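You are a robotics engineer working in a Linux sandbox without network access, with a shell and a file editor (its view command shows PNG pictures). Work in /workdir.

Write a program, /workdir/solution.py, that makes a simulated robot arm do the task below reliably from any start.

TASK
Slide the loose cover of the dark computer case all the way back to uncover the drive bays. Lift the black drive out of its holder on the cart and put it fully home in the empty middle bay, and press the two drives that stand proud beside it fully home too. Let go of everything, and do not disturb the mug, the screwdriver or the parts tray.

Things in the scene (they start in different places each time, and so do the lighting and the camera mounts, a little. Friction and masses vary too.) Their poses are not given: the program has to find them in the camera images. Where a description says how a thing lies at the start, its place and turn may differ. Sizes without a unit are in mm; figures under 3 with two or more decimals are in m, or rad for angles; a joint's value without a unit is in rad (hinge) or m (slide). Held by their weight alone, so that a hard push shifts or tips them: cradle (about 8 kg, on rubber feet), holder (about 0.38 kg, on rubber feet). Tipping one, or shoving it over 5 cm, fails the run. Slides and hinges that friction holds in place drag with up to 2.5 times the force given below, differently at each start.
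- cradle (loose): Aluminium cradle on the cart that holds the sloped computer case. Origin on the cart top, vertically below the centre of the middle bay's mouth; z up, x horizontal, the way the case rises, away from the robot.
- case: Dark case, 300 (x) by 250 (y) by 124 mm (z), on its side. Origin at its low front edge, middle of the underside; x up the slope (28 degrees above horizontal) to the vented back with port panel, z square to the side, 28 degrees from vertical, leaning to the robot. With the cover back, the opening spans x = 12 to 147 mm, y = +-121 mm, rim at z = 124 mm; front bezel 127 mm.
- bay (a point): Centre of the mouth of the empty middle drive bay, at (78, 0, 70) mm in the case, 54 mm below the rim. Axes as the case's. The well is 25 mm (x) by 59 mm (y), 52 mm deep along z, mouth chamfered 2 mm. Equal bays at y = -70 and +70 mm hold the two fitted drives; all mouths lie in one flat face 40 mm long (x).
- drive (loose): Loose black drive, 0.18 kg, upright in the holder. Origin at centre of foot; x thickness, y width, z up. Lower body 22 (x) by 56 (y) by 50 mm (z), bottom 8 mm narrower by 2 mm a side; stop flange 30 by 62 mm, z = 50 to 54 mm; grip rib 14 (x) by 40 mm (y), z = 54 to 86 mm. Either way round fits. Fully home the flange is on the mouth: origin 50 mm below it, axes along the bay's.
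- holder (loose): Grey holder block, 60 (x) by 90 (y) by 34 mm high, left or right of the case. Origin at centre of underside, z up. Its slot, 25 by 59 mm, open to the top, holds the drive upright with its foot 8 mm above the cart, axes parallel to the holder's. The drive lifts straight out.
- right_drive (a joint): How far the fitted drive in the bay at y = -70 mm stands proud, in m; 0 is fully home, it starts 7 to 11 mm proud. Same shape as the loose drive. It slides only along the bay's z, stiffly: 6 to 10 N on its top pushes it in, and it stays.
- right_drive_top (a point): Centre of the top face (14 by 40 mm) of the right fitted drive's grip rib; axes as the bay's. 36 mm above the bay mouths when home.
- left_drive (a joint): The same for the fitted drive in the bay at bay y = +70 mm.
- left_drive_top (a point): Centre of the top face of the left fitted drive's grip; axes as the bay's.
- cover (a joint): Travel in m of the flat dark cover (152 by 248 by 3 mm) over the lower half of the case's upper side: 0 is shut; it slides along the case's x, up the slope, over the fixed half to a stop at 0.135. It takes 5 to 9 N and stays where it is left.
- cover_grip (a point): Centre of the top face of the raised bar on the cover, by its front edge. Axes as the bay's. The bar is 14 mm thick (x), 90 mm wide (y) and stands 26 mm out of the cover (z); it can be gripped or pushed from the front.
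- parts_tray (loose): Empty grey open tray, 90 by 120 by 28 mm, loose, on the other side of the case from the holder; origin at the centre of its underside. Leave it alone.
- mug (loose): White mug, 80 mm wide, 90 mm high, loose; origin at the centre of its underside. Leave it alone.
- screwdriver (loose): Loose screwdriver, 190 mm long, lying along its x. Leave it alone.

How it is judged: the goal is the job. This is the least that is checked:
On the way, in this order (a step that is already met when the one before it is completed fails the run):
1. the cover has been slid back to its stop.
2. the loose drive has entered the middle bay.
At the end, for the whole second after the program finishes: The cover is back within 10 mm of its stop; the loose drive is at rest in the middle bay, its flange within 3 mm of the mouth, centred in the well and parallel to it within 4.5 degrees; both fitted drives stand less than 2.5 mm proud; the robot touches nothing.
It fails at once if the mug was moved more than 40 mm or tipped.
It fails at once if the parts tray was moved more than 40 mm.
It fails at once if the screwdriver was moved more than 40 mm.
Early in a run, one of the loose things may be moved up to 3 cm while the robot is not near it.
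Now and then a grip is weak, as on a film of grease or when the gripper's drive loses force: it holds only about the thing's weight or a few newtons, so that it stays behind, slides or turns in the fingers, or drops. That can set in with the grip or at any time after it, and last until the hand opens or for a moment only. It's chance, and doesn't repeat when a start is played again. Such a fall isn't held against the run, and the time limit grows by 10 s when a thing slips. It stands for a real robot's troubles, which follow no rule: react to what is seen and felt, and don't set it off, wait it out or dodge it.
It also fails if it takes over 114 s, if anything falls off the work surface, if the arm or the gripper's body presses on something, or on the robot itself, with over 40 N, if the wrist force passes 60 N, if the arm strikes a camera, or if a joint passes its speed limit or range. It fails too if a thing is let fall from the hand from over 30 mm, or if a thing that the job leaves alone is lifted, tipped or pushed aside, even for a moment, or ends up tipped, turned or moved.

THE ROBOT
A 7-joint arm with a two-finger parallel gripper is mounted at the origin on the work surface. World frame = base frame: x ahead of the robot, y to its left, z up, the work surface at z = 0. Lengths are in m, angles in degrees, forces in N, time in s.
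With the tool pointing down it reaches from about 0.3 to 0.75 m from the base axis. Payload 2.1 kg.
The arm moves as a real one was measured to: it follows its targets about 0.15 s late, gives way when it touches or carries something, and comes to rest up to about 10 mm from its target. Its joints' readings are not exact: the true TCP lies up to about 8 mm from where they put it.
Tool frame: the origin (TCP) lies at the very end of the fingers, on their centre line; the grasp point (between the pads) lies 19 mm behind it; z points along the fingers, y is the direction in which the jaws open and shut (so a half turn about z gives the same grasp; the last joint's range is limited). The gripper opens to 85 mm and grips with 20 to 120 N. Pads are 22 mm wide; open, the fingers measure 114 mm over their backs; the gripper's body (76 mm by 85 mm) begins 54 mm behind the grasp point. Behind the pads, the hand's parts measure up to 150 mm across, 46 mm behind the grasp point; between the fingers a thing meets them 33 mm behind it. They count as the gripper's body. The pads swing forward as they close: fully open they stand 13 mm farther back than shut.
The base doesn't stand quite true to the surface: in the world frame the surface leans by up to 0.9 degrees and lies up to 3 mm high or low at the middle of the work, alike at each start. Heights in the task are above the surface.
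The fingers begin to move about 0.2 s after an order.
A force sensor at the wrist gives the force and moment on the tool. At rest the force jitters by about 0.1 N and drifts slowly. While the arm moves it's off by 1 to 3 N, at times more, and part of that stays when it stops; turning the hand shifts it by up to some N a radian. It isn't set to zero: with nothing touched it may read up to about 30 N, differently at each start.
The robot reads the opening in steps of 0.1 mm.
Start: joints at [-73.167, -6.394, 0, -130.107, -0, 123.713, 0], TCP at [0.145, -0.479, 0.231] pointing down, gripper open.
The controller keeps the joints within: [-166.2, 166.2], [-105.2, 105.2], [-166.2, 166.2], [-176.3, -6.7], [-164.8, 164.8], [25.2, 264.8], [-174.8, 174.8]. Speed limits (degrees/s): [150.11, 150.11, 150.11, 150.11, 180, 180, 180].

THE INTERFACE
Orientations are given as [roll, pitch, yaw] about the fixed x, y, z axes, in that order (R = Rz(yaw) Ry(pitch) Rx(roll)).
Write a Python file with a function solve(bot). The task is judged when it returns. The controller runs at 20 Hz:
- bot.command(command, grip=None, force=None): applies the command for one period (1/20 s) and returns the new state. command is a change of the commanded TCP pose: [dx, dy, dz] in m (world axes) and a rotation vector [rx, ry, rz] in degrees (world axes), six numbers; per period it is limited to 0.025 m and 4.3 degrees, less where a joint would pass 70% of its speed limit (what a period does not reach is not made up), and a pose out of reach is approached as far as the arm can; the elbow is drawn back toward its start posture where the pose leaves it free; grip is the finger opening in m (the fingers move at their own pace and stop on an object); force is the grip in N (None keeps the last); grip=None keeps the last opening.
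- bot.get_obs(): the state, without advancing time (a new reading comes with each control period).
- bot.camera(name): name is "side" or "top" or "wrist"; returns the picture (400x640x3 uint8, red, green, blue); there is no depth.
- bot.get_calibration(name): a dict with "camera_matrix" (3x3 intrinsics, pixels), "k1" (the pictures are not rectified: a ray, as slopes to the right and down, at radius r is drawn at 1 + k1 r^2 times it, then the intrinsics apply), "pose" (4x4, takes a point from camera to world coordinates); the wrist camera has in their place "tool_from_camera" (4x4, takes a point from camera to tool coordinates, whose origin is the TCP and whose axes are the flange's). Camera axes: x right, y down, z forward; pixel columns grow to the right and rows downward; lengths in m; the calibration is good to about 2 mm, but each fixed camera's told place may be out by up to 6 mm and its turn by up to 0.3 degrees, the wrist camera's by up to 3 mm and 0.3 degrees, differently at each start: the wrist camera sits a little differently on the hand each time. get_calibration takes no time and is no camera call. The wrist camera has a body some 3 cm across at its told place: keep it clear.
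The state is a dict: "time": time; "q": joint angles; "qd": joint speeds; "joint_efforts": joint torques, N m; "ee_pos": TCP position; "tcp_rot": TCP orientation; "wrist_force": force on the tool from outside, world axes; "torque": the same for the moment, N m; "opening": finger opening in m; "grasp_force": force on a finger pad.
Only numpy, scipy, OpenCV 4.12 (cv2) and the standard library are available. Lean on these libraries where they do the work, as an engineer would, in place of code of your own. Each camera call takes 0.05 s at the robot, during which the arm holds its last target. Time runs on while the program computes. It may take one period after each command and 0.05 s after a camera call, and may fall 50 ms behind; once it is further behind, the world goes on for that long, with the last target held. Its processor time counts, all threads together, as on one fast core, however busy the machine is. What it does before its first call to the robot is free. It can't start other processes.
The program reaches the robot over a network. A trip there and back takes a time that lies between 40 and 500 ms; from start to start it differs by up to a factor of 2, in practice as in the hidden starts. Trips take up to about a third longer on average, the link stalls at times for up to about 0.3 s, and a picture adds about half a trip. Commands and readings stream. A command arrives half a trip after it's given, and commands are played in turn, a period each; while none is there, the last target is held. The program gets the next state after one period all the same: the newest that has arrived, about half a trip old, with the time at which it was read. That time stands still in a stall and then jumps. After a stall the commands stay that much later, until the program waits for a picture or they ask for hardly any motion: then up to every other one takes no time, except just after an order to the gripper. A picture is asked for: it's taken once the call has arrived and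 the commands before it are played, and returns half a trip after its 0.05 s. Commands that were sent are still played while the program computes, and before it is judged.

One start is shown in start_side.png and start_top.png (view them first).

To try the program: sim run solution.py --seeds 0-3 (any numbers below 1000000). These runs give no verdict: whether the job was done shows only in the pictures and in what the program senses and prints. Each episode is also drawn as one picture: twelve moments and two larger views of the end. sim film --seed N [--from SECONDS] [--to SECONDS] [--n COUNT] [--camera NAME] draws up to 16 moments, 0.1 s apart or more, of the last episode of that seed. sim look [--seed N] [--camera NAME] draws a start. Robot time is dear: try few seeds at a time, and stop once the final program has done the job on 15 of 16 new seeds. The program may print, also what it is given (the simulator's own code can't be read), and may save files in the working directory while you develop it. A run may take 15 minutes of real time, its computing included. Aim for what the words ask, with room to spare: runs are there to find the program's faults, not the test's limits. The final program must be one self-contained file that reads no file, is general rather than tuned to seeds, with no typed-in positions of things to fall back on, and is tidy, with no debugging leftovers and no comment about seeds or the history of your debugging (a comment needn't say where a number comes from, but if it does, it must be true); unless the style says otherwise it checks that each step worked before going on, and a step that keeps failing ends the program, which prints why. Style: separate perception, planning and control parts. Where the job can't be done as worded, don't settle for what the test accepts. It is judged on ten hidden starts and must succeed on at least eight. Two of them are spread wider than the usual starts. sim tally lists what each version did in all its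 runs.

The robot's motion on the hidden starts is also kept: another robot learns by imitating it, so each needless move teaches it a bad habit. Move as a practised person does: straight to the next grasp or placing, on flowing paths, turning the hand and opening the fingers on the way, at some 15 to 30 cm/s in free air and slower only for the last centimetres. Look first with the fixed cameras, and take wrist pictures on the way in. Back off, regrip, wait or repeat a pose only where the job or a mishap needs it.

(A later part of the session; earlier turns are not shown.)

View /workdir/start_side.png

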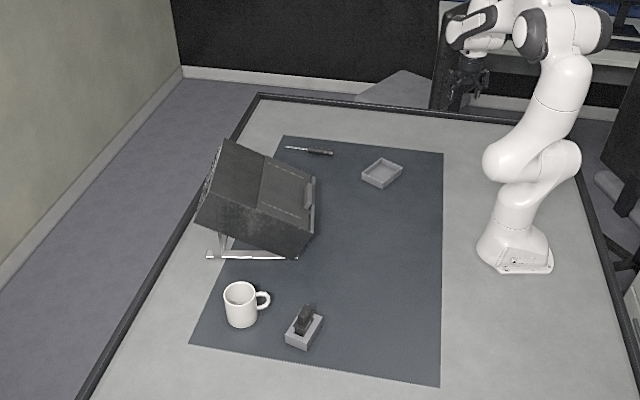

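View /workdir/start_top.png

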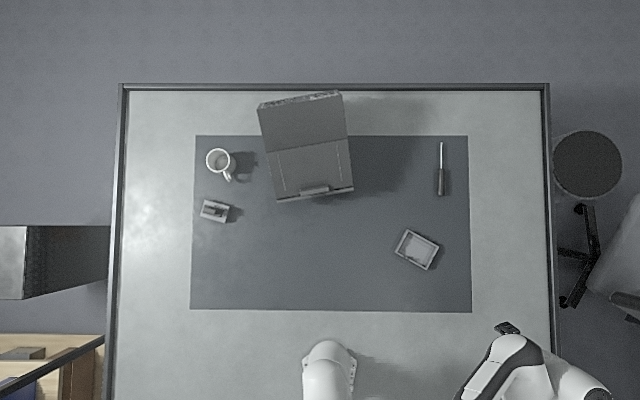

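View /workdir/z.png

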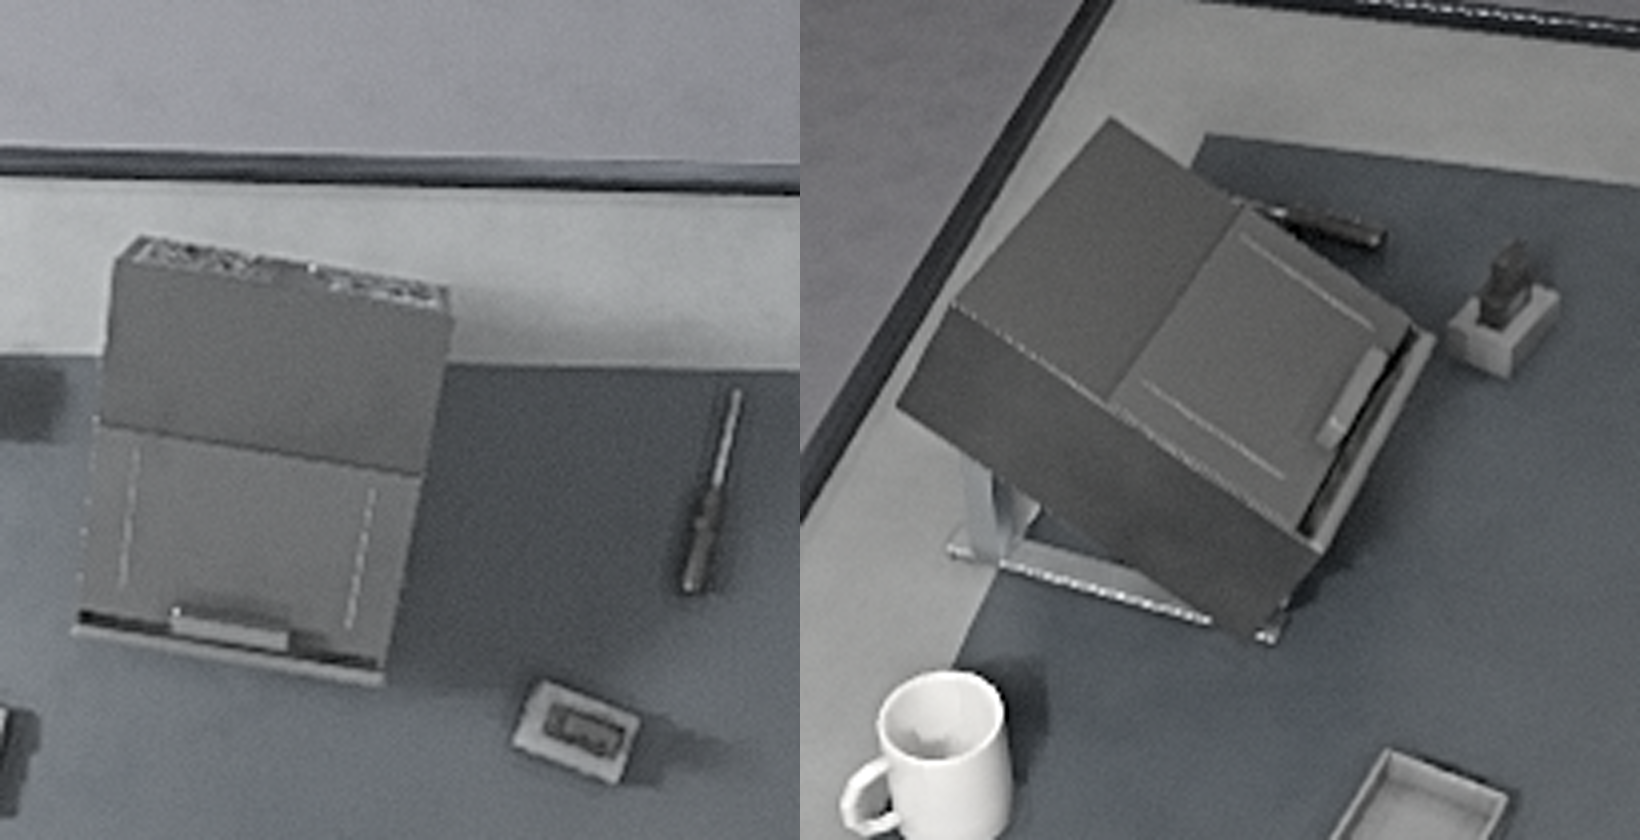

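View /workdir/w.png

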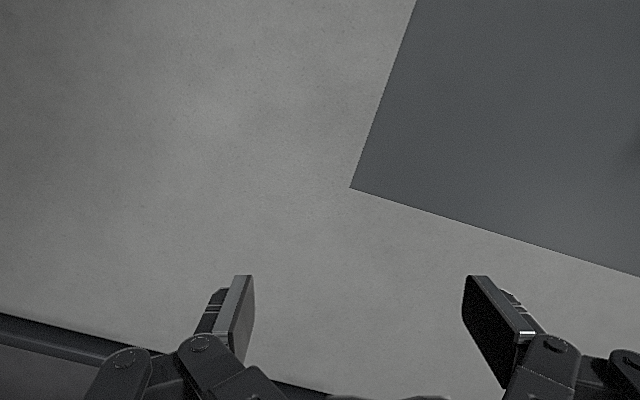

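```bash
cd /workdir; cat > per0.py <<'E'
import numpy as np, cv2, pickle, time
from scipy.spatial.transform import Rotation as Rot
from scipy.optimize import minimize
from scipy.ndimage import map_coordinates
def pose(R=np.eye(3),p=(0,0,0)):
    T=np.eye(4);T[:3,:3]=R;T[:3,3]=p;return T
def proj(cal,T,P):
    c=(P-T[:3,3])@T[:3,:3]; s=c[...,:2]/c[...,2:]
    s=s*(1+cal['k1']*(s**2).sum(-1,keepdims=True)); K=cal['camera_matrix']
    return s*K[0,0]+K[:2,2]
def caseT(x,y,yaw,h): return pose(Rot.from_euler('ZY',[yaw,-28],degrees=True).as_matrix(),(x,y,h))
def box(x0,x1,y0,y1,z0,z1):
    E=[]
    for y in(y0,y1):
        for z in(z0,z1):E.append([(x0,y,z),(x1,y,z)])
    for x in(x0,x1):
        for z in(z0,z1):E.append([(x,y0,z),(x,y1,z)])
        for y in(y0,y1):E.append([(x,y,z0),(x,y,z1)])
    return np.array(E)/1000
def tf(T,P): return P@T[:3,:3].T+T[:3,3]
def backp(cal,T,uv,z):
    K=cal['camera_matrix'];s=(np.array(uv)-K[:2,2])/K[0,0]
    s0=s.copy()
    for i in range(5): s=s0/(1+cal['k1']*(s@s))
    r=T[:3,:3]@np.r_[s,1]; return T[:3,3]+r*(z-T[2,3])/r[2]
E
python3 - <<'E'
from per0 import *
from scipy.optimize import least_squares
d=pickle.load(open('data/s2.pkl','rb'))
top=[((113,263),(300,125,124)),((455,318),(300,-125,124)),((72,630),(0,125,127)),((382,685),(0,-125,127)),((137,237),(300,125,0)),((448,287),(300,-125,0))]
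side=[((952,303),(300,125,124)),((1110,118),(300,-125,124)),((897,403),(300,125,0)),((1436,340),(0,-125,127)),((1318,552),(0,125,127))]
def res(p):
    T=caseT(*p);r=[]
    for c,L,o in(('top',top,(240,50)),('side',side,(190-200,110))):
        for uv,P in L: r+=list(proj(d[c+'_cal'],d[c+'_cal']['pose'],tf(T,np.array(P)/1000))-((np.array(uv)+.5)/4-.5+o))
    return r
s=least_squares(res,[.55,0,0,.02]);print(s.x,np.round(s.fun,1))
for uv in [(543,682),(641,715),(620,785),(512,748)]: print(backp(d['top_cal'],d['top_cal']['pose'],(np.array(uv)+.5)/4-.5+(240,50),.034))
E
```

```text
[ 0.57330013  0.07684858 -8.66959662  0.01811623] [ 0.7 -0.9 -0.2 -0.1  0.2  0.9 -0.6 -0.   0.9 -0.5 -0.6  0.2 -0.4 -0.7
 -0.  -0.  -0.9  1.2  0.4  0.1  1.2 -0.2]
[ 0.50371713 -0.19022529  0.034     ]
[ 0.47600369 -0.27657494  0.034     ]
[ 0.41490968 -0.25736187  0.034     ]
[ 0.44583306 -0.16272047  0.034     ]
```

```bash
cd /workdir; cat > ex1.py <<'E'
import sys; sys.path.insert(0,'/workdir')
import numpy as np, cv2, pickle
from scipy.spatial.transform import Rotation as Rot
def solve(bot):
    o=bot.get_obs(); log=[]; pics=[]
    S=dict(p=o['ee_pos'].copy(),R=Rot.from_euler('xyz',o['tcp_rot'],degrees=True))
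    Rc=Rot.from_euler('ZY',[-8.67,-28],degrees=True); pc=np.array([.5733,.0768,.018])
    Rt=Rc*Rot.from_euler('x',180,degrees=True)
    def step(p,R,g=None):
        o=bot.command(np.r_[p-S['p'],(R*S['R'].inv()).as_rotvec(degrees=True)],grip=g)
        S['p']=p;S['R']=R; log.append((p,R.as_quat(),o)); return o
    def move(p,R,T,g=None):
        p0,R0=S['p'],S['R']; n=int(T*20); w=(R*R0.inv()).as_rotvec()
        for i in range(1,n+1):
            s=i/n; s=10*s**3-15*s**4+6*s**5
            step(p0+s*(p-p0),Rot.from_rotvec(s*w)*R0,g)
    def hold(T): move(S['p'],S['R'],T)
    def pic(n):
        a=bot.get_obs(); im=bot.camera('wrist'); b=bot.get_obs(); pics.append((n,im,a,b,len(log)))
    C=lambda x,y,z: pc+Rc.apply(np.array([x,y,z])/1000)
    pic('start')
    move(C(-10,0,230),Rt,3.5,0.0); pic('moving'); hold(1.5); pic('view')
    move(C(-10,0,165),Rt,1); hold(1.5); pic('near')
    move(C(60,0,230),Rt,1); hold(1.5); pic('over')
    Rh=Rot.from_euler('xyz',[180,0,-19],degrees=True)
    move(np.array([.46,-.1,.25]),Rh,1.5,0.06)
    move(np.array([.46,-.222,.17]),Rh,1.5); hold(1.5); pic('holder')
    move(np.array([.46,-.222,.11]),Rh,1); hold(1.5); pic('holder2')
    pickle.dump((log,pics,bot.get_calibration('wrist')),open('data/ex1.pkl','wb'))
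E
sim run ex1.py --seeds 2; python3 - <<'E'
from per0 import *
log,pics,cal=pickle.load(open('data/ex1.pkl','rb'))
np.set_printoptions(precision=1,suppress=True,linewidth=200)
for i,(p,q,o) in enumerate(log):
    if i%3==0: print(i,round(o['time']-i*.05,2),p*1000,(o['ee_pos']-p)*1000,(Rot.from_euler('xyz',o['tcp_rot'],degrees=True)*Rot.from_quat(q).inv()).as_rotvec(degrees=True),o['wrist_force'],round(o['opening'],4))
for n,im,a,b,k in pics: print(n,k,a['time'],b['time'],b['q'])
ims=[p[1][...,::-1] for p in pics[1:]]
cv2.imwrite('w.png',np.vstack([np.hstack(ims[:3]),np.hstack(ims[3:])]))
E
```

View /workdir/w.png

```text
seed 2: ran (21.11 s)
  peaks (forces smoothed over 0.04 s; joint_speed as a share of its limit): {'wrist_N': 1.58, 'joint_speed': 0.29}
seed 2 drawn, picture: /workdir/pics/film_15_2.png
1 run
0 0.32 [ 144.7 -478.2  231.2] [-0.1 -0.  -0. ] [ 0.  0. -0.] [ -0.2  -2.8 -10.6] 0.0854
3 0.31 [ 145.3 -477.3  231.2] [-0.6 -1.   0. ] [ 0.   0.  -0.1] [ -0.2  -2.7 -10.6] 0.0854
6 0.32 [ 147.4 -473.3  231.1] [-2.7 -4.9  0.1] [ 0.2  0.2 -0.5] [ -0.3  -2.7 -10.5] 0.0854
9 0.32 [ 152.  -464.9  230.9] [ -7.3 -13.3   0.3] [ 0.5  0.5 -1.5] [ -0.3  -2.9 -10.6] 0.0721
12 0.28 [ 159.6 -451.   230.5] [-14.6 -26.4  -0. ] [ 1.   1.1 -2.9] [ -0.2  -3.1 -10.1] 0.0553
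15 0.32 [ 170.5 -431.2  230. ] [-21.1 -40.6  -2.7] [ 2.   2.1 -4.4] [ -0.4  -3.7 -10.3] 0.0269
18 0.33 [ 184.6 -405.3  229.4] [-29.1 -55.1  -3.1] [ 3.1  3.3 -6.2] [ -0.9  -4.  -10.5] 0.0021
21 0.31 [ 201.9 -373.7  228.5] [-38.4 -71.2  -2. ] [ 4.1  4.4 -8.2] [ -1.   -3.6 -11.6] 0.0
24 0.31 [ 221.9 -337.2  227.6] [-44.8 -84.4  -1.4] [ 4.9  5.2 -9.8] [ -0.   -3.2 -11.3] 0.0
27 0.31 [ 244.1 -296.5  226.5] [-50.3 -95.8  -1.4] [  5.5   5.9 -11.1] [ -0.9  -3.4 -11. ] 0.0
30 0.32 [ 268.  -252.7  225.4] [ -53.5 -102.6   -1.4] [  5.9   6.5 -12. ] [  0.3  -2.3 -11.2] 0.0
33 0.32 [ 292.9 -207.2  224.2] [ -55.2 -105.8   -1.4] [  6.    7.  -12.5] [ -1.3  -2.  -11.5] 0.0
36 0.32 [ 318.  -161.3  223. ] [ -57.1 -108.    -1.3] [  5.9   7.4 -12.7] [ -0.5  -2.2 -10.9] 0.0
39 0.31 [ 342.6 -116.3  221.8] [ -60.5 -112.3   -1. ] [  5.7   7.7 -12.8] [ -0.3  -2.4 -10.3] 0.0
42 0.3 [366.1 -73.4 220.7] [ -61.3 -111.3   -0.7] [  5.3   7.6 -12.2] [ -1.6  -1.9 -10.3] 0.0
45 0.31 [387.6 -34.  219.7] [ -57.9 -102.1   -0.1] [  4.4   7.1 -11.1] [-0.2 -2.4 -9.6] 0.0
48 0.32 [406.8   1.  218.8] [-53.1 -90.6   0.6] [ 3.5  6.2 -9.8] [ -0.1  -1.3 -12.1] 0.0
51 0.32 [423.   30.7 218. ] [-49.9 -80.6   3. ] [ 2.6  5.  -8.7] [ -0.7  -1.6 -10. ] 0.0
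54 0.32 [436.1  54.6 217.4] [-46.5 -70.1   3.3] [ 1.5  3.9 -7.3] [ -0.3  -2.3 -10.5] 0.0
57 0.32 [445.8  72.5 217. ] [-38.7 -56.    3.4] [ 0.7  3.  -5.6] [ -0.2  -2.4 -10.3] 0.0
60 0.28 [452.4  84.5 216.6] [-34.1 -48.7   3. ] [ 0.6  2.6 -4.8] [ -0.1  -2.  -11.2] 0.0
63 0.32 [456.1  91.2 216.5] [-22.4 -29.    1. ] [ 0.6  2.  -2.8] [ -1.   -1.7 -10.2] 0.0
66 0.32 [457.6  94.  216.4] [-14.8 -16.4  -0.1] [ 0.4  1.6 -1.4] [ -0.5  -2.6 -10.5] 0.0
69 0.32 [457.8  94.4 216.4] [-9.8 -9.2 -0.8] [ 0.1  1.4 -0.5] [ -0.8  -1.5 -10.4] 0.0
72 0.67 [457.8  94.4 216.4] [-5.3 -3.8 -2.1] [-0.6  1.1  0.2] [ -0.4  -2.2 -10.3] 0.0
75 0.67 [457.8  94.4 216.4] [-5.2 -3.9 -2. ] [-0.6  1.1  0.1] [ -0.3  -2.3 -10.2] 0.0
78 0.63 [457.8  94.4 216.4] [-5.1 -4.1 -1.7] [-0.7  1.1  0.1] [ -0.6  -2.2 -10.2] 0.0
81 0.67 [457.8  94.4 216.4] [-4.9 -4.2 -1. ] [-0.8  1.1  0.1] [ -0.3  -2.2 -10.2] 0.0
84 0.53 [457.8  94.4 216.4] [-4.9 -4.2 -1. ] [-0.8  1.1  0.1] [ -0.3  -2.2 -10.1] 0.0
87 0.67 [457.8  94.4 216.4] [-4.6 -4.  -1. ] [-0.7  1.1  0.1] [ -0.4  -2.1 -10.5] 0.0
90 0.66 [457.8  94.4 216.4] [-4.6 -3.8 -1.3] [-0.7  1.2  0.1] [ -0.5  -2.2 -10.3] 0.0
93 0.67 [457.8  94.4 216.4] [-4.5 -3.8 -1. ] [-0.7  1.2  0.1] [ -0.3  -2.1 -10.5] 0.0
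96 0.67 [457.8  94.4 216.4] [-4.4 -3.8 -0.8] [-0.7  1.2  0.1] [ -0.5  -2.2 -10.3] 0.0
99 0.67 [457.8  94.4 216.4] [-4.2 -3.8 -0.7] [-0.7  1.2  0.1] [ -0.6  -2.2 -10.3] 0.0
102 1.13 [458.6  94.3 214.9] [-4.8 -3.4  0.6] [-0.7  1.3  0.1] [ -0.5  -2.2 -10.3] 0.0
105 1.13 [462.7  93.7 207. ] [-8.9 -2.7  8.4] [-0.7  1.3  0.1] [ -0.5  -2.2 -10.4] 0.0
108 1.1 [470.1  92.5 193. ] [-16.1  -1.7  22.4] [-0.7  1.3  0.1] [ -0.5  -2.3 -10.3] 0.0
111 1.12 [478.4  91.3 177.2] [-23.3  -0.3  35.4] [-0.8  1.2  0.1] [ -0.7  -2.4 -10.2] 0.0
114 1.13 [484.9  90.3 164.9] [-27.    1.   37.6] [-0.7  1.2  0.3] [-0.3 -1.9 -9.6] 0.0
117 1.09 [487.7  89.8 159.5] [-25.7  -1.4  31.7] [-0.8  1.2  0.2] [ 0.  -1.9 -9.4] 0.0
120 1.12 [488.   89.8 159. ] [-18.2  -4.3  11.7] [-0.9  1.4  0.2] [  0.3  -2.  -10.5] 0.0
123 1.09 [488.   89.8 159. ] [-12.1  -4.1   2.1] [-0.8  1.4  0.2] [ -0.2  -2.5 -10.4] 0.0
126 1.13 [488.   89.8 159. ] [-6.3 -3.7 -2.6] [-0.6  1.4  0.2] [ -0.3  -2.4 -10.4] 0.0
129 1.08 [488.   89.8 159. ] [-5.5 -3.3 -2.2] [-0.6  1.3  0.2] [ -0.4  -2.3 -10.2] 0.0
132 1.13 [488.   89.8 159. ] [-5.5 -2.4 -2.1] [-0.7  1.2  0.2] [ -0.6  -2.2 -10.6] 0.0
135 1.12 [488.   89.8 159. ] [-5.6 -1.9 -2.2] [-0.8  1.1  0.2] [ -0.6  -2.2 -10.5] 0.0
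138 1.11 [488.   89.8 159. ] [-5.4 -2.5 -2. ] [-0.9  1.1  0.1] [ -0.5  -2.1 -10.2] 0.0
141 1.12 [488.   89.8 159. ] [-5.  -4.1 -1.7] [-1.1  1.   0. ] [ -0.5  -2.3 -10.3] 0.0
144 1.11 [488.   89.8 159. ] [-4.7 -5.1 -1.4] [-1.2  0.9 -0. ] [ -0.6  -1.9 -10.5] 0.0
147 1.13 [488.   89.8 159. ] [-4.5 -5.9 -1.1] [-1.3  0.8 -0.1] [ -0.3  -2.2 -10.5] 0.0
150 1.46 [488.   89.8 159.1] [-4.5 -5.7 -0.9] [-1.3  0.7 -0. ] [ -0.5  -2.1 -10.5] 0.0
153 1.48 [489.8  89.5 164.2] [-6.2 -5.4 -6.1] [-1.2  0.8 -0. ] [ -0.4  -2.2 -10.6] 0.0
156 1.47 [495.3  88.7 180.2] [-11.7  -4.4 -22.1] [-1.2  0.7 -0. ] [ -0.4  -2.2 -10.6] 0.0
159 1.49 [503.5  87.4 204.1] [-17.6  -2.5 -42.7] [-0.9  0.4 -0.1] [ -0.2  -2.1 -10.8] 0.0
162 1.48 [511.7  86.2 228. ] [-18.    0.7 -56.1] [-0.2 -0.5 -0.1] [ -0.6  -2.5 -11.4] 0.0
165 1.48 [517.1  85.4 244. ] [-11.4   0.9 -53.7] [ 0.3 -0.9 -0.2] [  0.1  -3.1 -11.2] 0.0
168 1.48 [518.9  85.1 249.1] [ -3.1   0.  -35.4] [ 0.2 -1.1 -0.2] [ 0.5 -2.4 -9.3] 0.0
171 1.49 [518.9  85.1 249.2] [ -0.9   0.3 -21.6] [ 0.  -1.  -0.2] [ -0.8  -1.6 -10.4] 0.0
174 1.49 [518.9  85.1 249.2] [ 3.5 -1.1 -7.3] [-0.1 -1.  -0.3] [-0.6 -2.7 -9.9] 0.0
177 1.47 [518.9  85.1 249.2] [ 4.7 -1.6 -2.1] [-0.2 -0.9 -0.3] [ -0.1  -2.4 -10.1] 0.0
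180 1.47 [518.9  85.1 249.2] [ 3.5 -0.9 -2.5] [-0.1 -0.6 -0.3] [ -0.5  -2.2 -10.6] 0.0
183 1.49 [518.9  85.1 249.2] [ 3.1 -0.5 -2.4] [ 0.1 -0.5 -0.3] [ -0.3  -2.2 -10.6] 0.0
186 1.46 [518.9  85.1 249.2] [ 2.9 -0.4 -2.2] [ 0.2 -0.5 -0.3] [ -0.3  -2.1 -10.5] 0.0
189 1.49 [518.9  85.1 249.2] [ 2.6  0.1 -1.9] [ 0.4 -0.5 -0.3] [ -0.4  -2.3 -10.5] 0.0
192 1.47 [518.9  85.1 249.2] [ 2.4  0.4 -1.8] [ 0.5 -0.4 -0.2] [ -0.5  -2.4 -10.3] 0.0
195 1.48 [518.9  85.1 249.2] [ 2.2  0.7 -1.5] [ 0.6 -0.4 -0.2] [ -0.4  -2.2 -10.5] 0.0
198 1.46 [518.9  85.1 249.2] [ 2.   0.6 -1.4] [ 0.5 -0.4 -0.1] [ -0.5  -2.4 -10.5] 0.0
201 1.91 [518.8  84.6 249.2] [ 1.8  0.8 -0.7] [ 0.3 -0.4  0.5] [ -0.3  -2.2 -10.4] 0.0
204 1.91 [516.8  78.5 249.3] [ 3.7  6.9 -0.7] [ 0.1 -1.3  0.8] [ -0.3  -2.2 -10.5] 0.0
207 1.88 [511.7  62.5 249.3] [ 8.7 22.8 -0.8] [-0.5 -3.6  1.7] [ -0.1  -2.3 -10.3] 0.0
210 1.91 [503.5  36.7 249.4] [16.  45.4 -1.8] [-1.4 -7.   2.7] [-0.5 -1.5 -9.9] 0.0221
213 1.91 [493.1   4.1 249.6] [24.  66.8 -4.2] [ -2.6 -10.7   3.4] [ -0.6  -1.4 -10.6] 0.0444
216 1.89 [482.2 -30.3 249.7] [31.6 80.  -5.4] [ -3.8 -13.4   4.1] [ -0.4  -1.8 -10. ] 0.0599
219 1.92 [472.4 -61.2 249.8] [31.9 72.6 -4.4] [ -4.3 -13.2   3.7] [-0.4 -0.2 -9.7] 0.06
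222 1.89 [465.1 -83.9 249.9] [28.7 67.1 -3.1] [ -4.2 -12.6   3.5] [  0.1  -2.6 -10.3] 0.06
225 1.92 [461.1 -96.4 250. ] [15.6 42.7  0.9] [-3.2 -9.2  2.2] [  0.3  -2.3 -10. ] 0.06
228 1.9 [460.  -99.9 250. ] [ 7.2 22.3  2.1] [-2.5 -6.3  1.1] [ -0.9  -1.8 -10. ] 0.06
231 1.92 [ 460.  -100.3  249.8] [1.7 3.8 0.5] [-1.7 -3.1  0.1] [  0.   -2.9 -10.1] 0.06
234 1.92 [ 460.  -104.3  247.2] [0.9 1.9 1.3] [-1.4 -1.5 -0.3] [  0.1  -3.  -10.3] 0.06
237 1.88 [ 460.  -114.9  240.3] [ 1.  12.2  7.9] [-1.3 -1.1 -0.4] [  0.   -2.3 -10.6] 0.06
240 1.89 [ 460.  -131.9  229.1] [ 0.6 28.8 19. ] [-1.2 -0.9 -0.4] [ -0.2  -1.7 -10.3] 0.06
243 1.91 [ 460.  -153.4  215. ] [-1.3 44.3 30.1] [-1.2 -0.6 -0.4] [-0.1 -1.7 -9.8] 0.06
246 1.91 [ 460.  -176.1  200.1] [-6.1 54.  36.6] [-0.9  0.4 -0.5] [ -0.9  -1.8 -10.3] 0.06
249 1.9 [ 460.  -196.4  186.8] [-8.4 56.  38.3] [-0.7  0.9 -0.6] [ -0.3  -2.3 -10.6] 0.06
252 1.87 [ 460.  -211.4  176.9] [-9.1 53.5 36.3] [-0.7  1.  -0.6] [ -0.8  -2.5 -10.5] 0.06
255 1.92 [ 460.  -219.7  171.5] [-9.7 32.4 21.6] [-0.7  1.1 -0.6] [ 0.1 -1.6 -9.8] 0.06
258 1.91 [ 460. -222.  170.] [-9.2 18.1 11.8] [-0.6  1.1 -0.6] [ -0.2  -2.5 -10.7] 0.06
261 1.88 [ 460. -222.  170.] [-8.4  8.6  5.2] [-0.6  1.1 -0.5] [ -1.1  -2.4 -10.7] 0.06
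264 1.9 [ 460. -222.  170.] [-7.3  1.7  0.4] [-0.5  1.2 -0.4] [ -0.8  -2.  -10.6] 0.06
267 1.91 [ 460. -222.  170.] [-6.6  0.7  0.4] [-0.5  1.1 -0.4] [ -0.5  -2.1 -10.5] 0.06
270 1.88 [ 460. -222.  170.] [-6.3  0.7  0.6] [-0.5  1.1 -0.3] [ -0.4  -2.  -10.4] 0.06
273 1.91 [ 460. -222.  170.] [-6.3  0.8  0.6] [-0.5  1.1 -0.3] [ -0.4  -2.1 -10.5] 0.06
276 1.92 [ 460. -222.  170.] [-6.3  0.7  0.7] [-0.5  1.1 -0.3] [ -0.2  -2.2 -10.4] 0.06
279 1.88 [ 460. -222.  170.] [-6.3  0.7  0.7] [-0.5  1.1 -0.3] [ -0.3  -2.1 -10.4] 0.06
282 1.88 [ 460. -222.  170.] [-6.3  0.7  0.6] [-0.5  1.1 -0.3] [ -0.2  -2.1 -10.5] 0.06
285 1.9 [ 460. -222.  170.] [-6.3  0.7  0.6] [-0.5  1.1 -0.3] [ -0.3  -2.1 -10.4] 0.06
288 1.88 [ 460. -222.  170.] [-6.3  0.7  0.6] [-0.5  1.1 -0.3] [ -0.2  -2.1 -10.5] 0.06
291 2.24 [ 460.  -222.   169.5] [-6.4  0.7  1.2] [-0.5  1.1 -0.3] [ -0.2  -2.1 -10.5] 0.06
294 2.27 [ 460.  -222.   163.8] [-6.3  0.6  6.9] [-0.5  1.1 -0.4] [ -0.3  -2.2 -10.5] 0.06
297 2.27 [ 460. -222.  151.] [-6.4  0.6 19.7] [-0.5  1.1 -0.3] [ -0.3  -2.2 -10.6] 0.06
300 2.27 [ 460.  -222.   134.4] [-6.4  0.7 36.2] [-0.5  1.1 -0.4] [ -0.3  -2.1 -10.2] 0.06
303 2.27 [ 460.  -222.   119.8] [-6.3  0.7 48.1] [-0.5  1.2 -0.3] [-0.3 -2.  -9.8] 0.06
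306 2.27 [ 460.  -222.   111.6] [-6.2  0.7 44.7] [-0.4  1.4 -0.3] [ 0.3 -2.1 -9.9] 0.06
309 2.29 [ 460. -222.  110.] [-6.6  0.9 25. ] [-0.4  1.6 -0.3] [ -0.5  -3.1 -11.3] 0.06
312 2.27 [ 460. -222.  110.] [-6.3  0.7 10.7] [-0.3  1.6 -0.3] [ -0.4  -1.9 -10.9] 0.06
315 2.28 [ 460. -222.  110.] [-5.3  0.1  1.4] [-0.4  1.6 -0.3] [ -0.4  -2.7 -10.6] 0.06
318 2.29 [ 460. -222.  110.] [-4.5 -0.2  0.3] [-0.4  1.5 -0.3] [ -0.   -2.3 -10.5] 0.06
321 2.29 [ 460. -222.  110.] [-4.4 -0.3  0.3] [-0.4  1.4 -0.3] [ -0.2  -2.1 -10.4] 0.06
324 2.28 [ 460. -222.  110.] [-4.3 -0.2  0.3] [-0.4  1.4 -0.3] [ -0.3  -2.1 -10.4] 0.06
327 2.27 [ 460. -222.  110.] [-4.3 -0.2  0.3] [-0.4  1.4 -0.3] [ -0.2  -2.2 -10.3] 0.06
330 2.28 [ 460. -222.  110.] [-4.3 -0.1  0.3] [-0.4  1.4 -0.3] [ -0.2  -2.1 -10.3] 0.06
333 2.28 [ 460. -222.  110.] [-4.3 -0.1  0.3] [-0.3  1.4 -0.3] [ -0.3  -2.2 -10.3] 0.06
336 2.17 [ 460. -222.  110.] [-4.3 -0.1  0.3] [-0.3  1.4 -0.3] [ -0.2  -2.  -10.4] 0.06
339 2.28 [ 460. -222.  110.] [-4.2 -0.   0.2] [-0.3  1.4 -0.3] [ -0.3  -2.1 -10.3] 0.06
start 0 0.0 0.2667 [ -73.2   -6.4   -0.  -130.2   -0.   123.7   -0. ]
moving 70 3.7667 4.125 [ -20.7  -30.8   41.  -161.1   19.2  160.1   11.8]
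view 100 5.6167 6.0833 [ -15.3  -28.8   33.9 -161.1    9.   160.5   19. ]
near 150 8.575 8.9083 [ -28.2  -14.2   40.4 -159.   -16.5  173.    37.8]
over 200 11.3917 11.8167 [  -6.4  -18.    17.7 -149.9  -10.4  159.2   29.1]
holder 290 16.35 16.725 [ -19.5   -0.3   -6.1 -132.6   -1.3  131.5   -5.4]
holder2 340 19.225 19.7167 [ -22.6    6.5   -3.1 -134.3   -0.8  139.6   -5.7]
```

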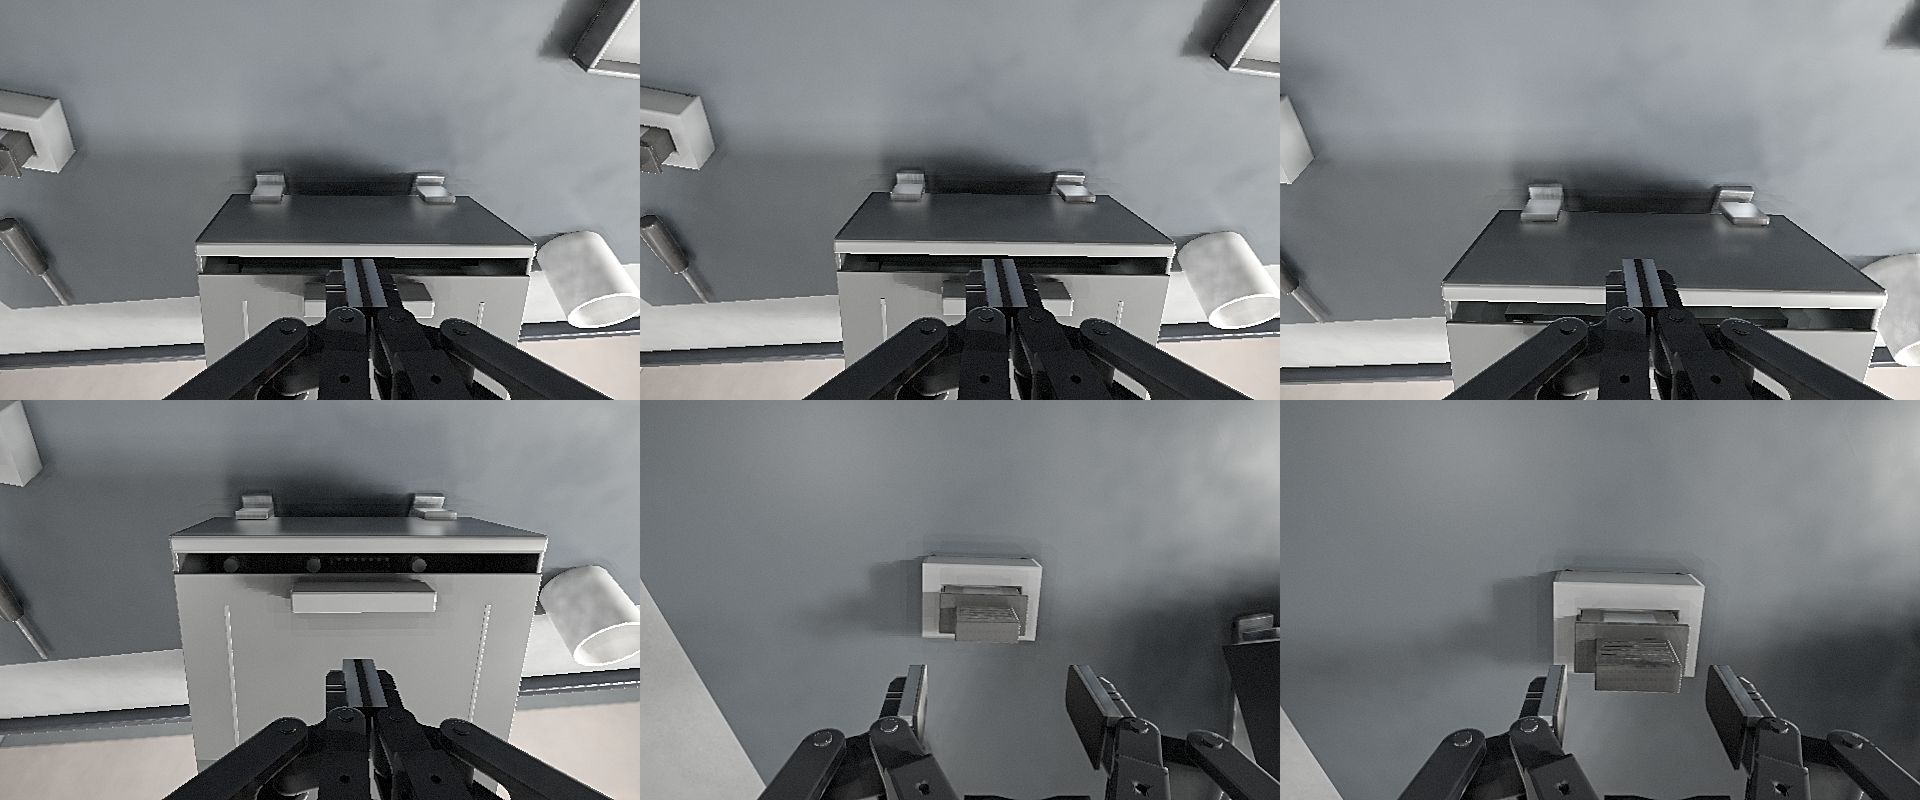

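```bash
cd /workdir; python3 - <<'E'
from per0 import *
log,pics,cal=pickle.load(open('data/ex1.pkl','rb'))
im=pics[4][1][...,::-1]
cv2.imwrite('z.png',cv2.resize(im[80:400,150:570],None,fx=4,fy=4,interpolation=cv2.INTER_CUBIC))
im=pics[6][1][...,::-1]
cv2.imwrite('w.png',cv2.resize(im[150:400,200:520],None,fx=5,fy=5,interpolation=cv2.INTER_CUBIC))
E
```

View /workdir/z.png

View /workdir/w.png

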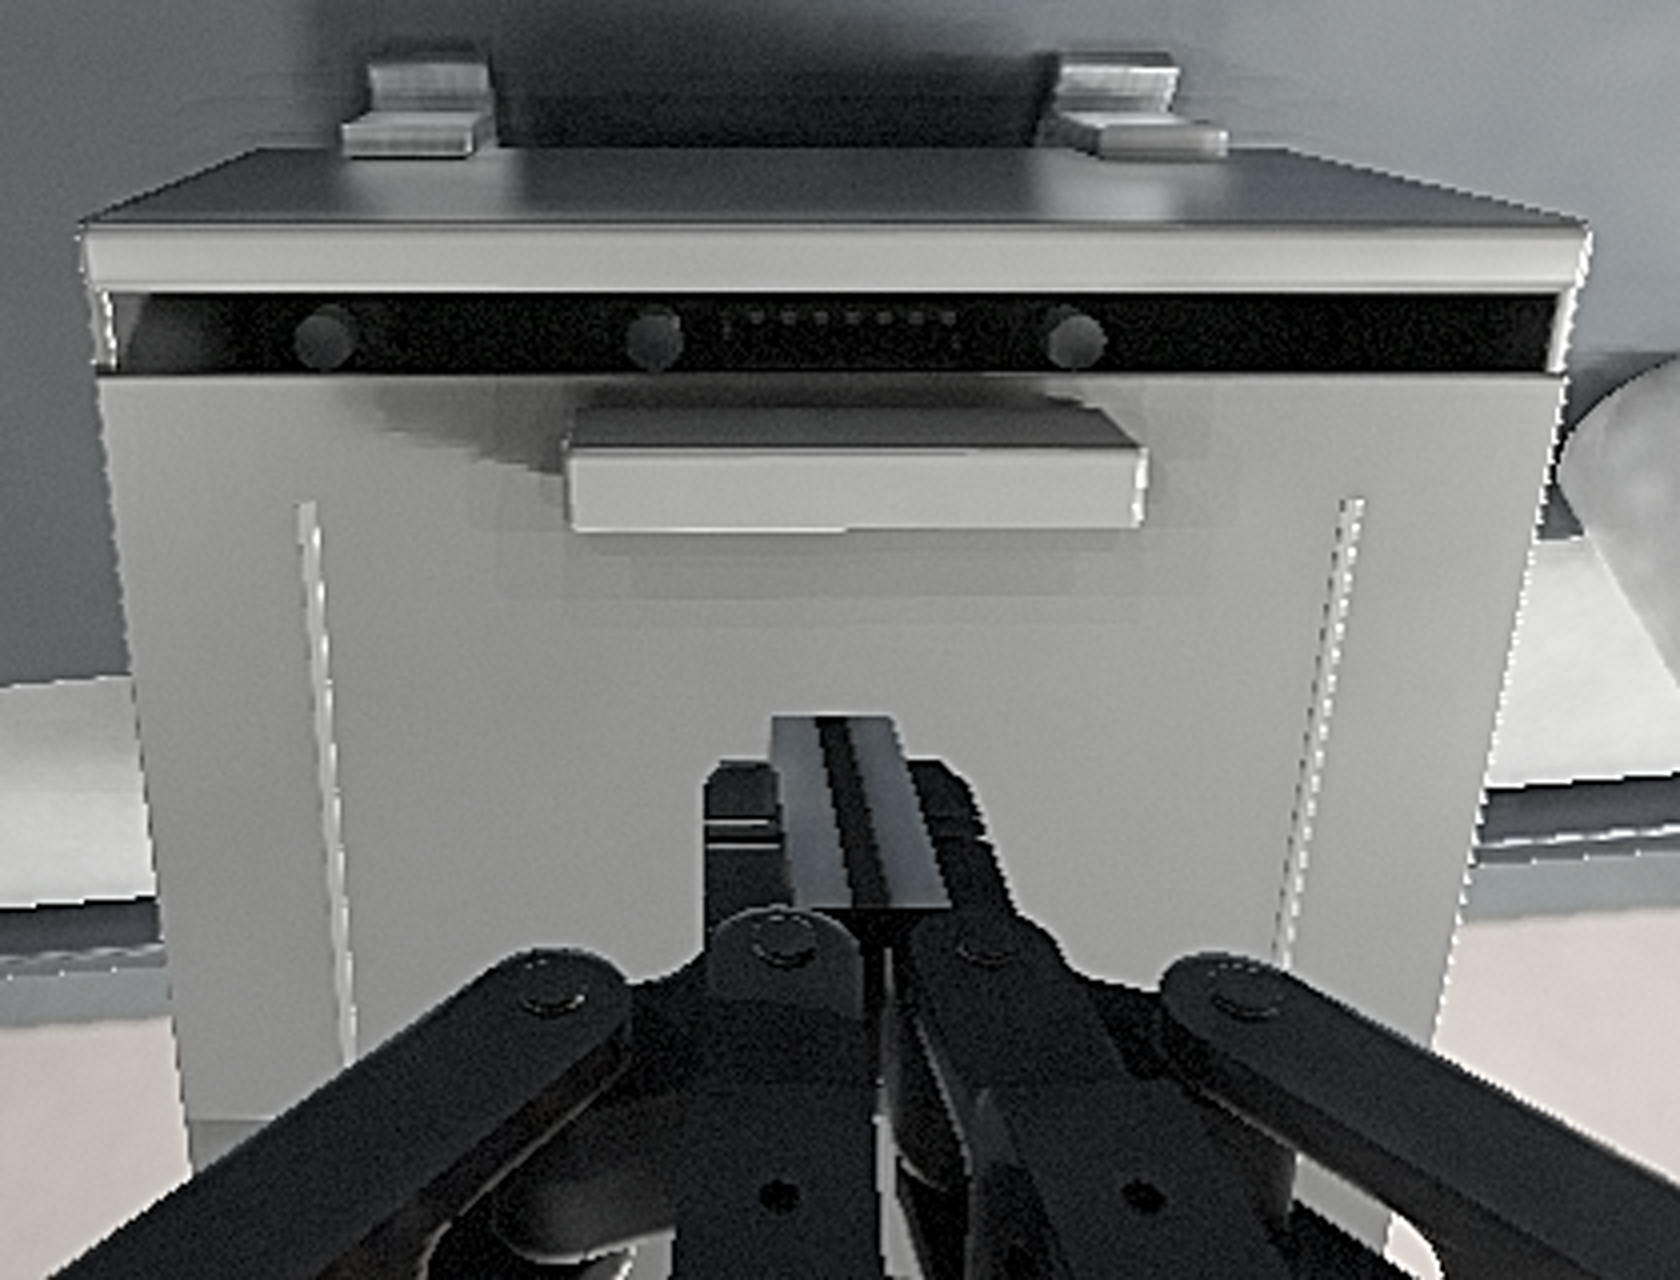

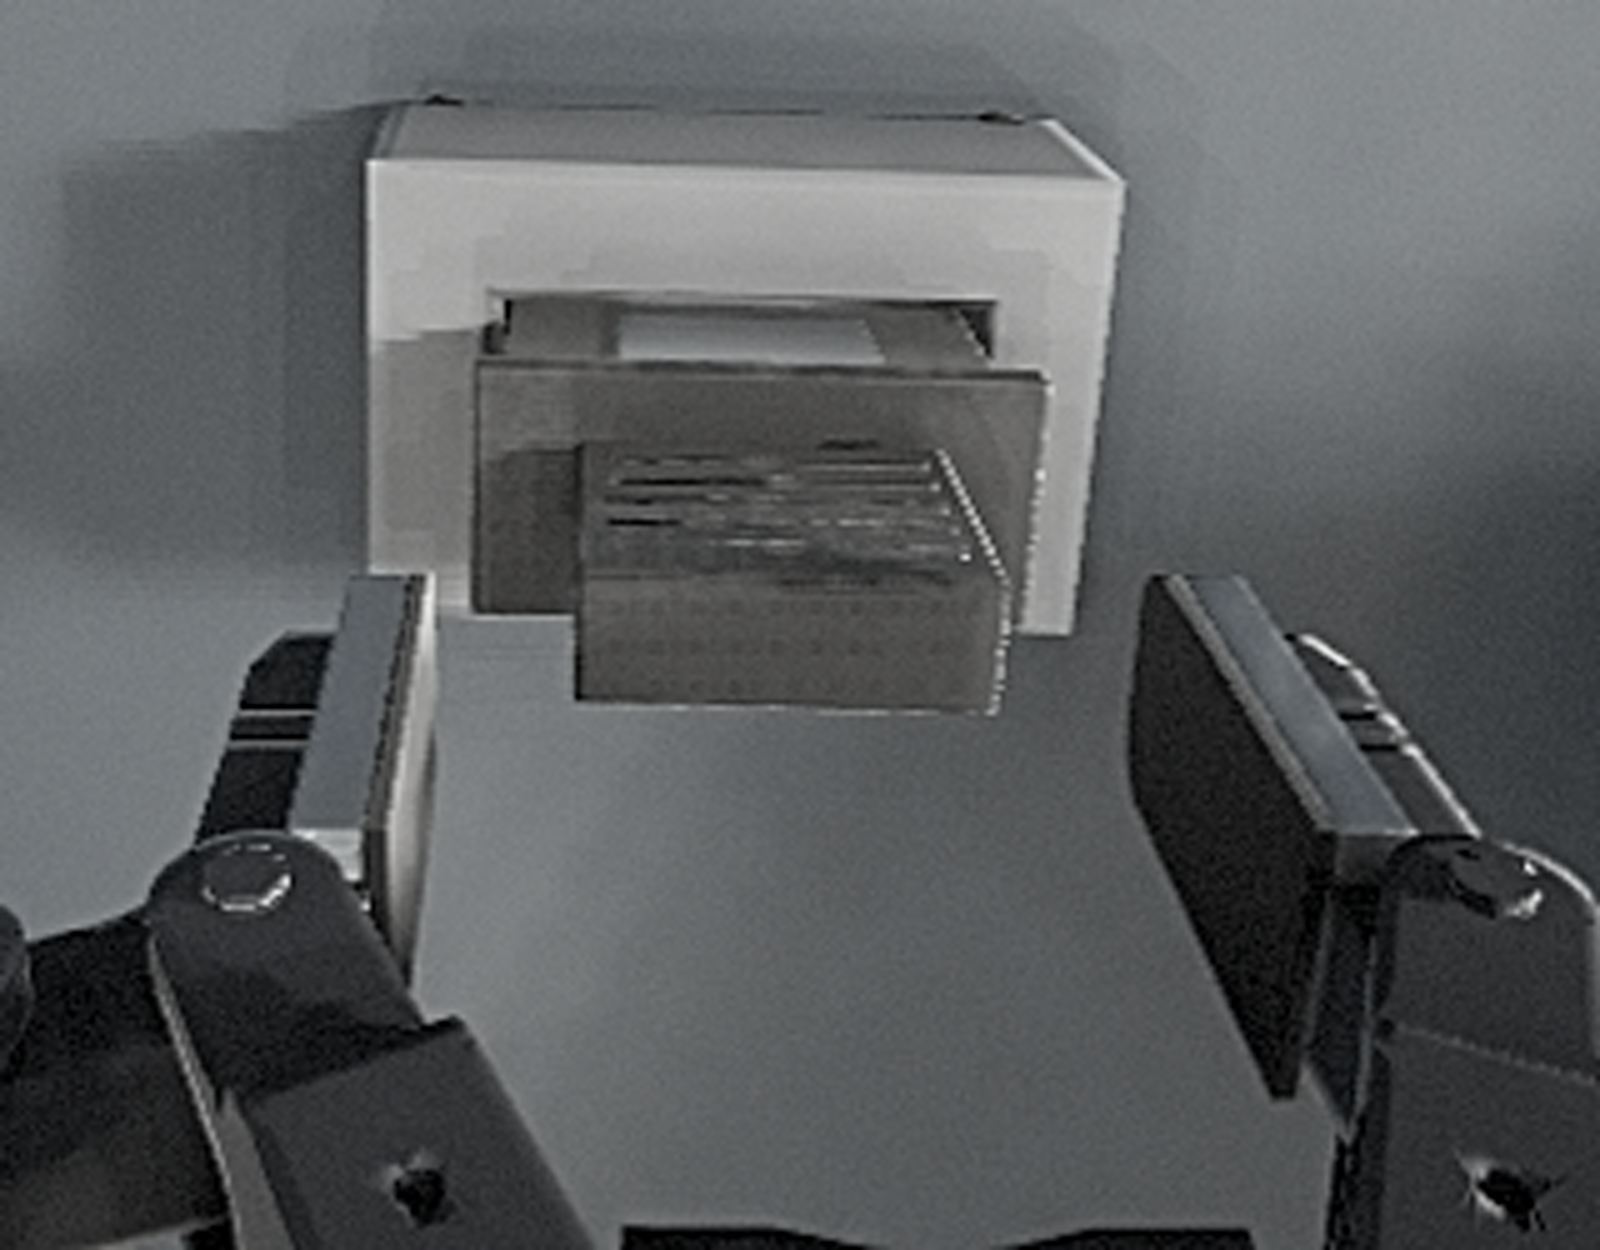

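```bash
cd /workdir; python3 - <<'E'
from per0 import *
from scipy.optimize import least_squares
np.set_printoptions(precision=2,suppress=True,linewidth=200)
log,pics,cal=pickle.load(open('data/ex1.pkl','rb'))
o=pics[4][3]; Tt=pose(Rot.from_euler('xyz',o['tcp_rot'],degrees=True).as_matrix(),o['ee_pos']); Tc=Tt@cal['tool_from_camera']
T0=caseT(.5733,.0768,-8.67,.018)
def pts(g):
    cz,cx,bx,bk=g
    return [((262,150),(0,-125,0)),((1285,150),(0,125,0)),((80,224),(0,-125,127)),((1591,224),(0,125,127)),((92,292),(12,-125,127)),((1578,292),(12,125,127)),
    ((98,377),(cx,-124,cz)),((1566,377),(cx,124,cz)),((568,449),(bx,-45,cz+26)),((1147,449),(bx,45,cz+26)),((572,531),(bx+14,-45,cz+26)),((1141,527),(bx+14,45,cz+26)),((577,410),(bx,-45,cz)),((1100,410),(bx,45,cz)),((187,1120),(cx+152,-124,cz))]
def TT(p): return T0@pose(Rot.from_rotvec(p[3:6],degrees=True).as_matrix(),p[:3]/1000)
def res(p):
    return np.concatenate([proj(cal,Tc,tf(TT(p),np.array(P)/1000))-((np.array(uv)+.5)/4-.5+(150,80)) for uv,P in pts(p[6:])])
s=least_squares(res,np.r_[np.zeros(6),128,25,35,0]);print(s.x,s.fun)
C=cal['tool_from_camera']
for P in [(-11,7,0),(-11,-7,0),(-11,7,-37.5),(-11,-7,-37.5)]:
    print((proj(cal,C,np.array(P)/1000)-(150,80)+.5)*4-.5)
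E
```

```text
[ 19.08  13.28   1.96  -0.39  -1.29   0.01 128.31  25.94  30.92   0.  ] [ 1.38  0.01 -2.01  0.39  0.22 -0.72  0.57 -0.42 -0.68  0.46  0.39  0.43  1.01  0.12 -0.77 -0.27 -0.46  0.05  1.17 -0.24 -1.07  1.1   0.36  1.67 -0.93 -1.15  0.23 -1.33  0.4  -0.2 ]
[756.21 683.58]
[885.95 683.6 ]
[783.64 886.94]
[950.82 886.89]
```

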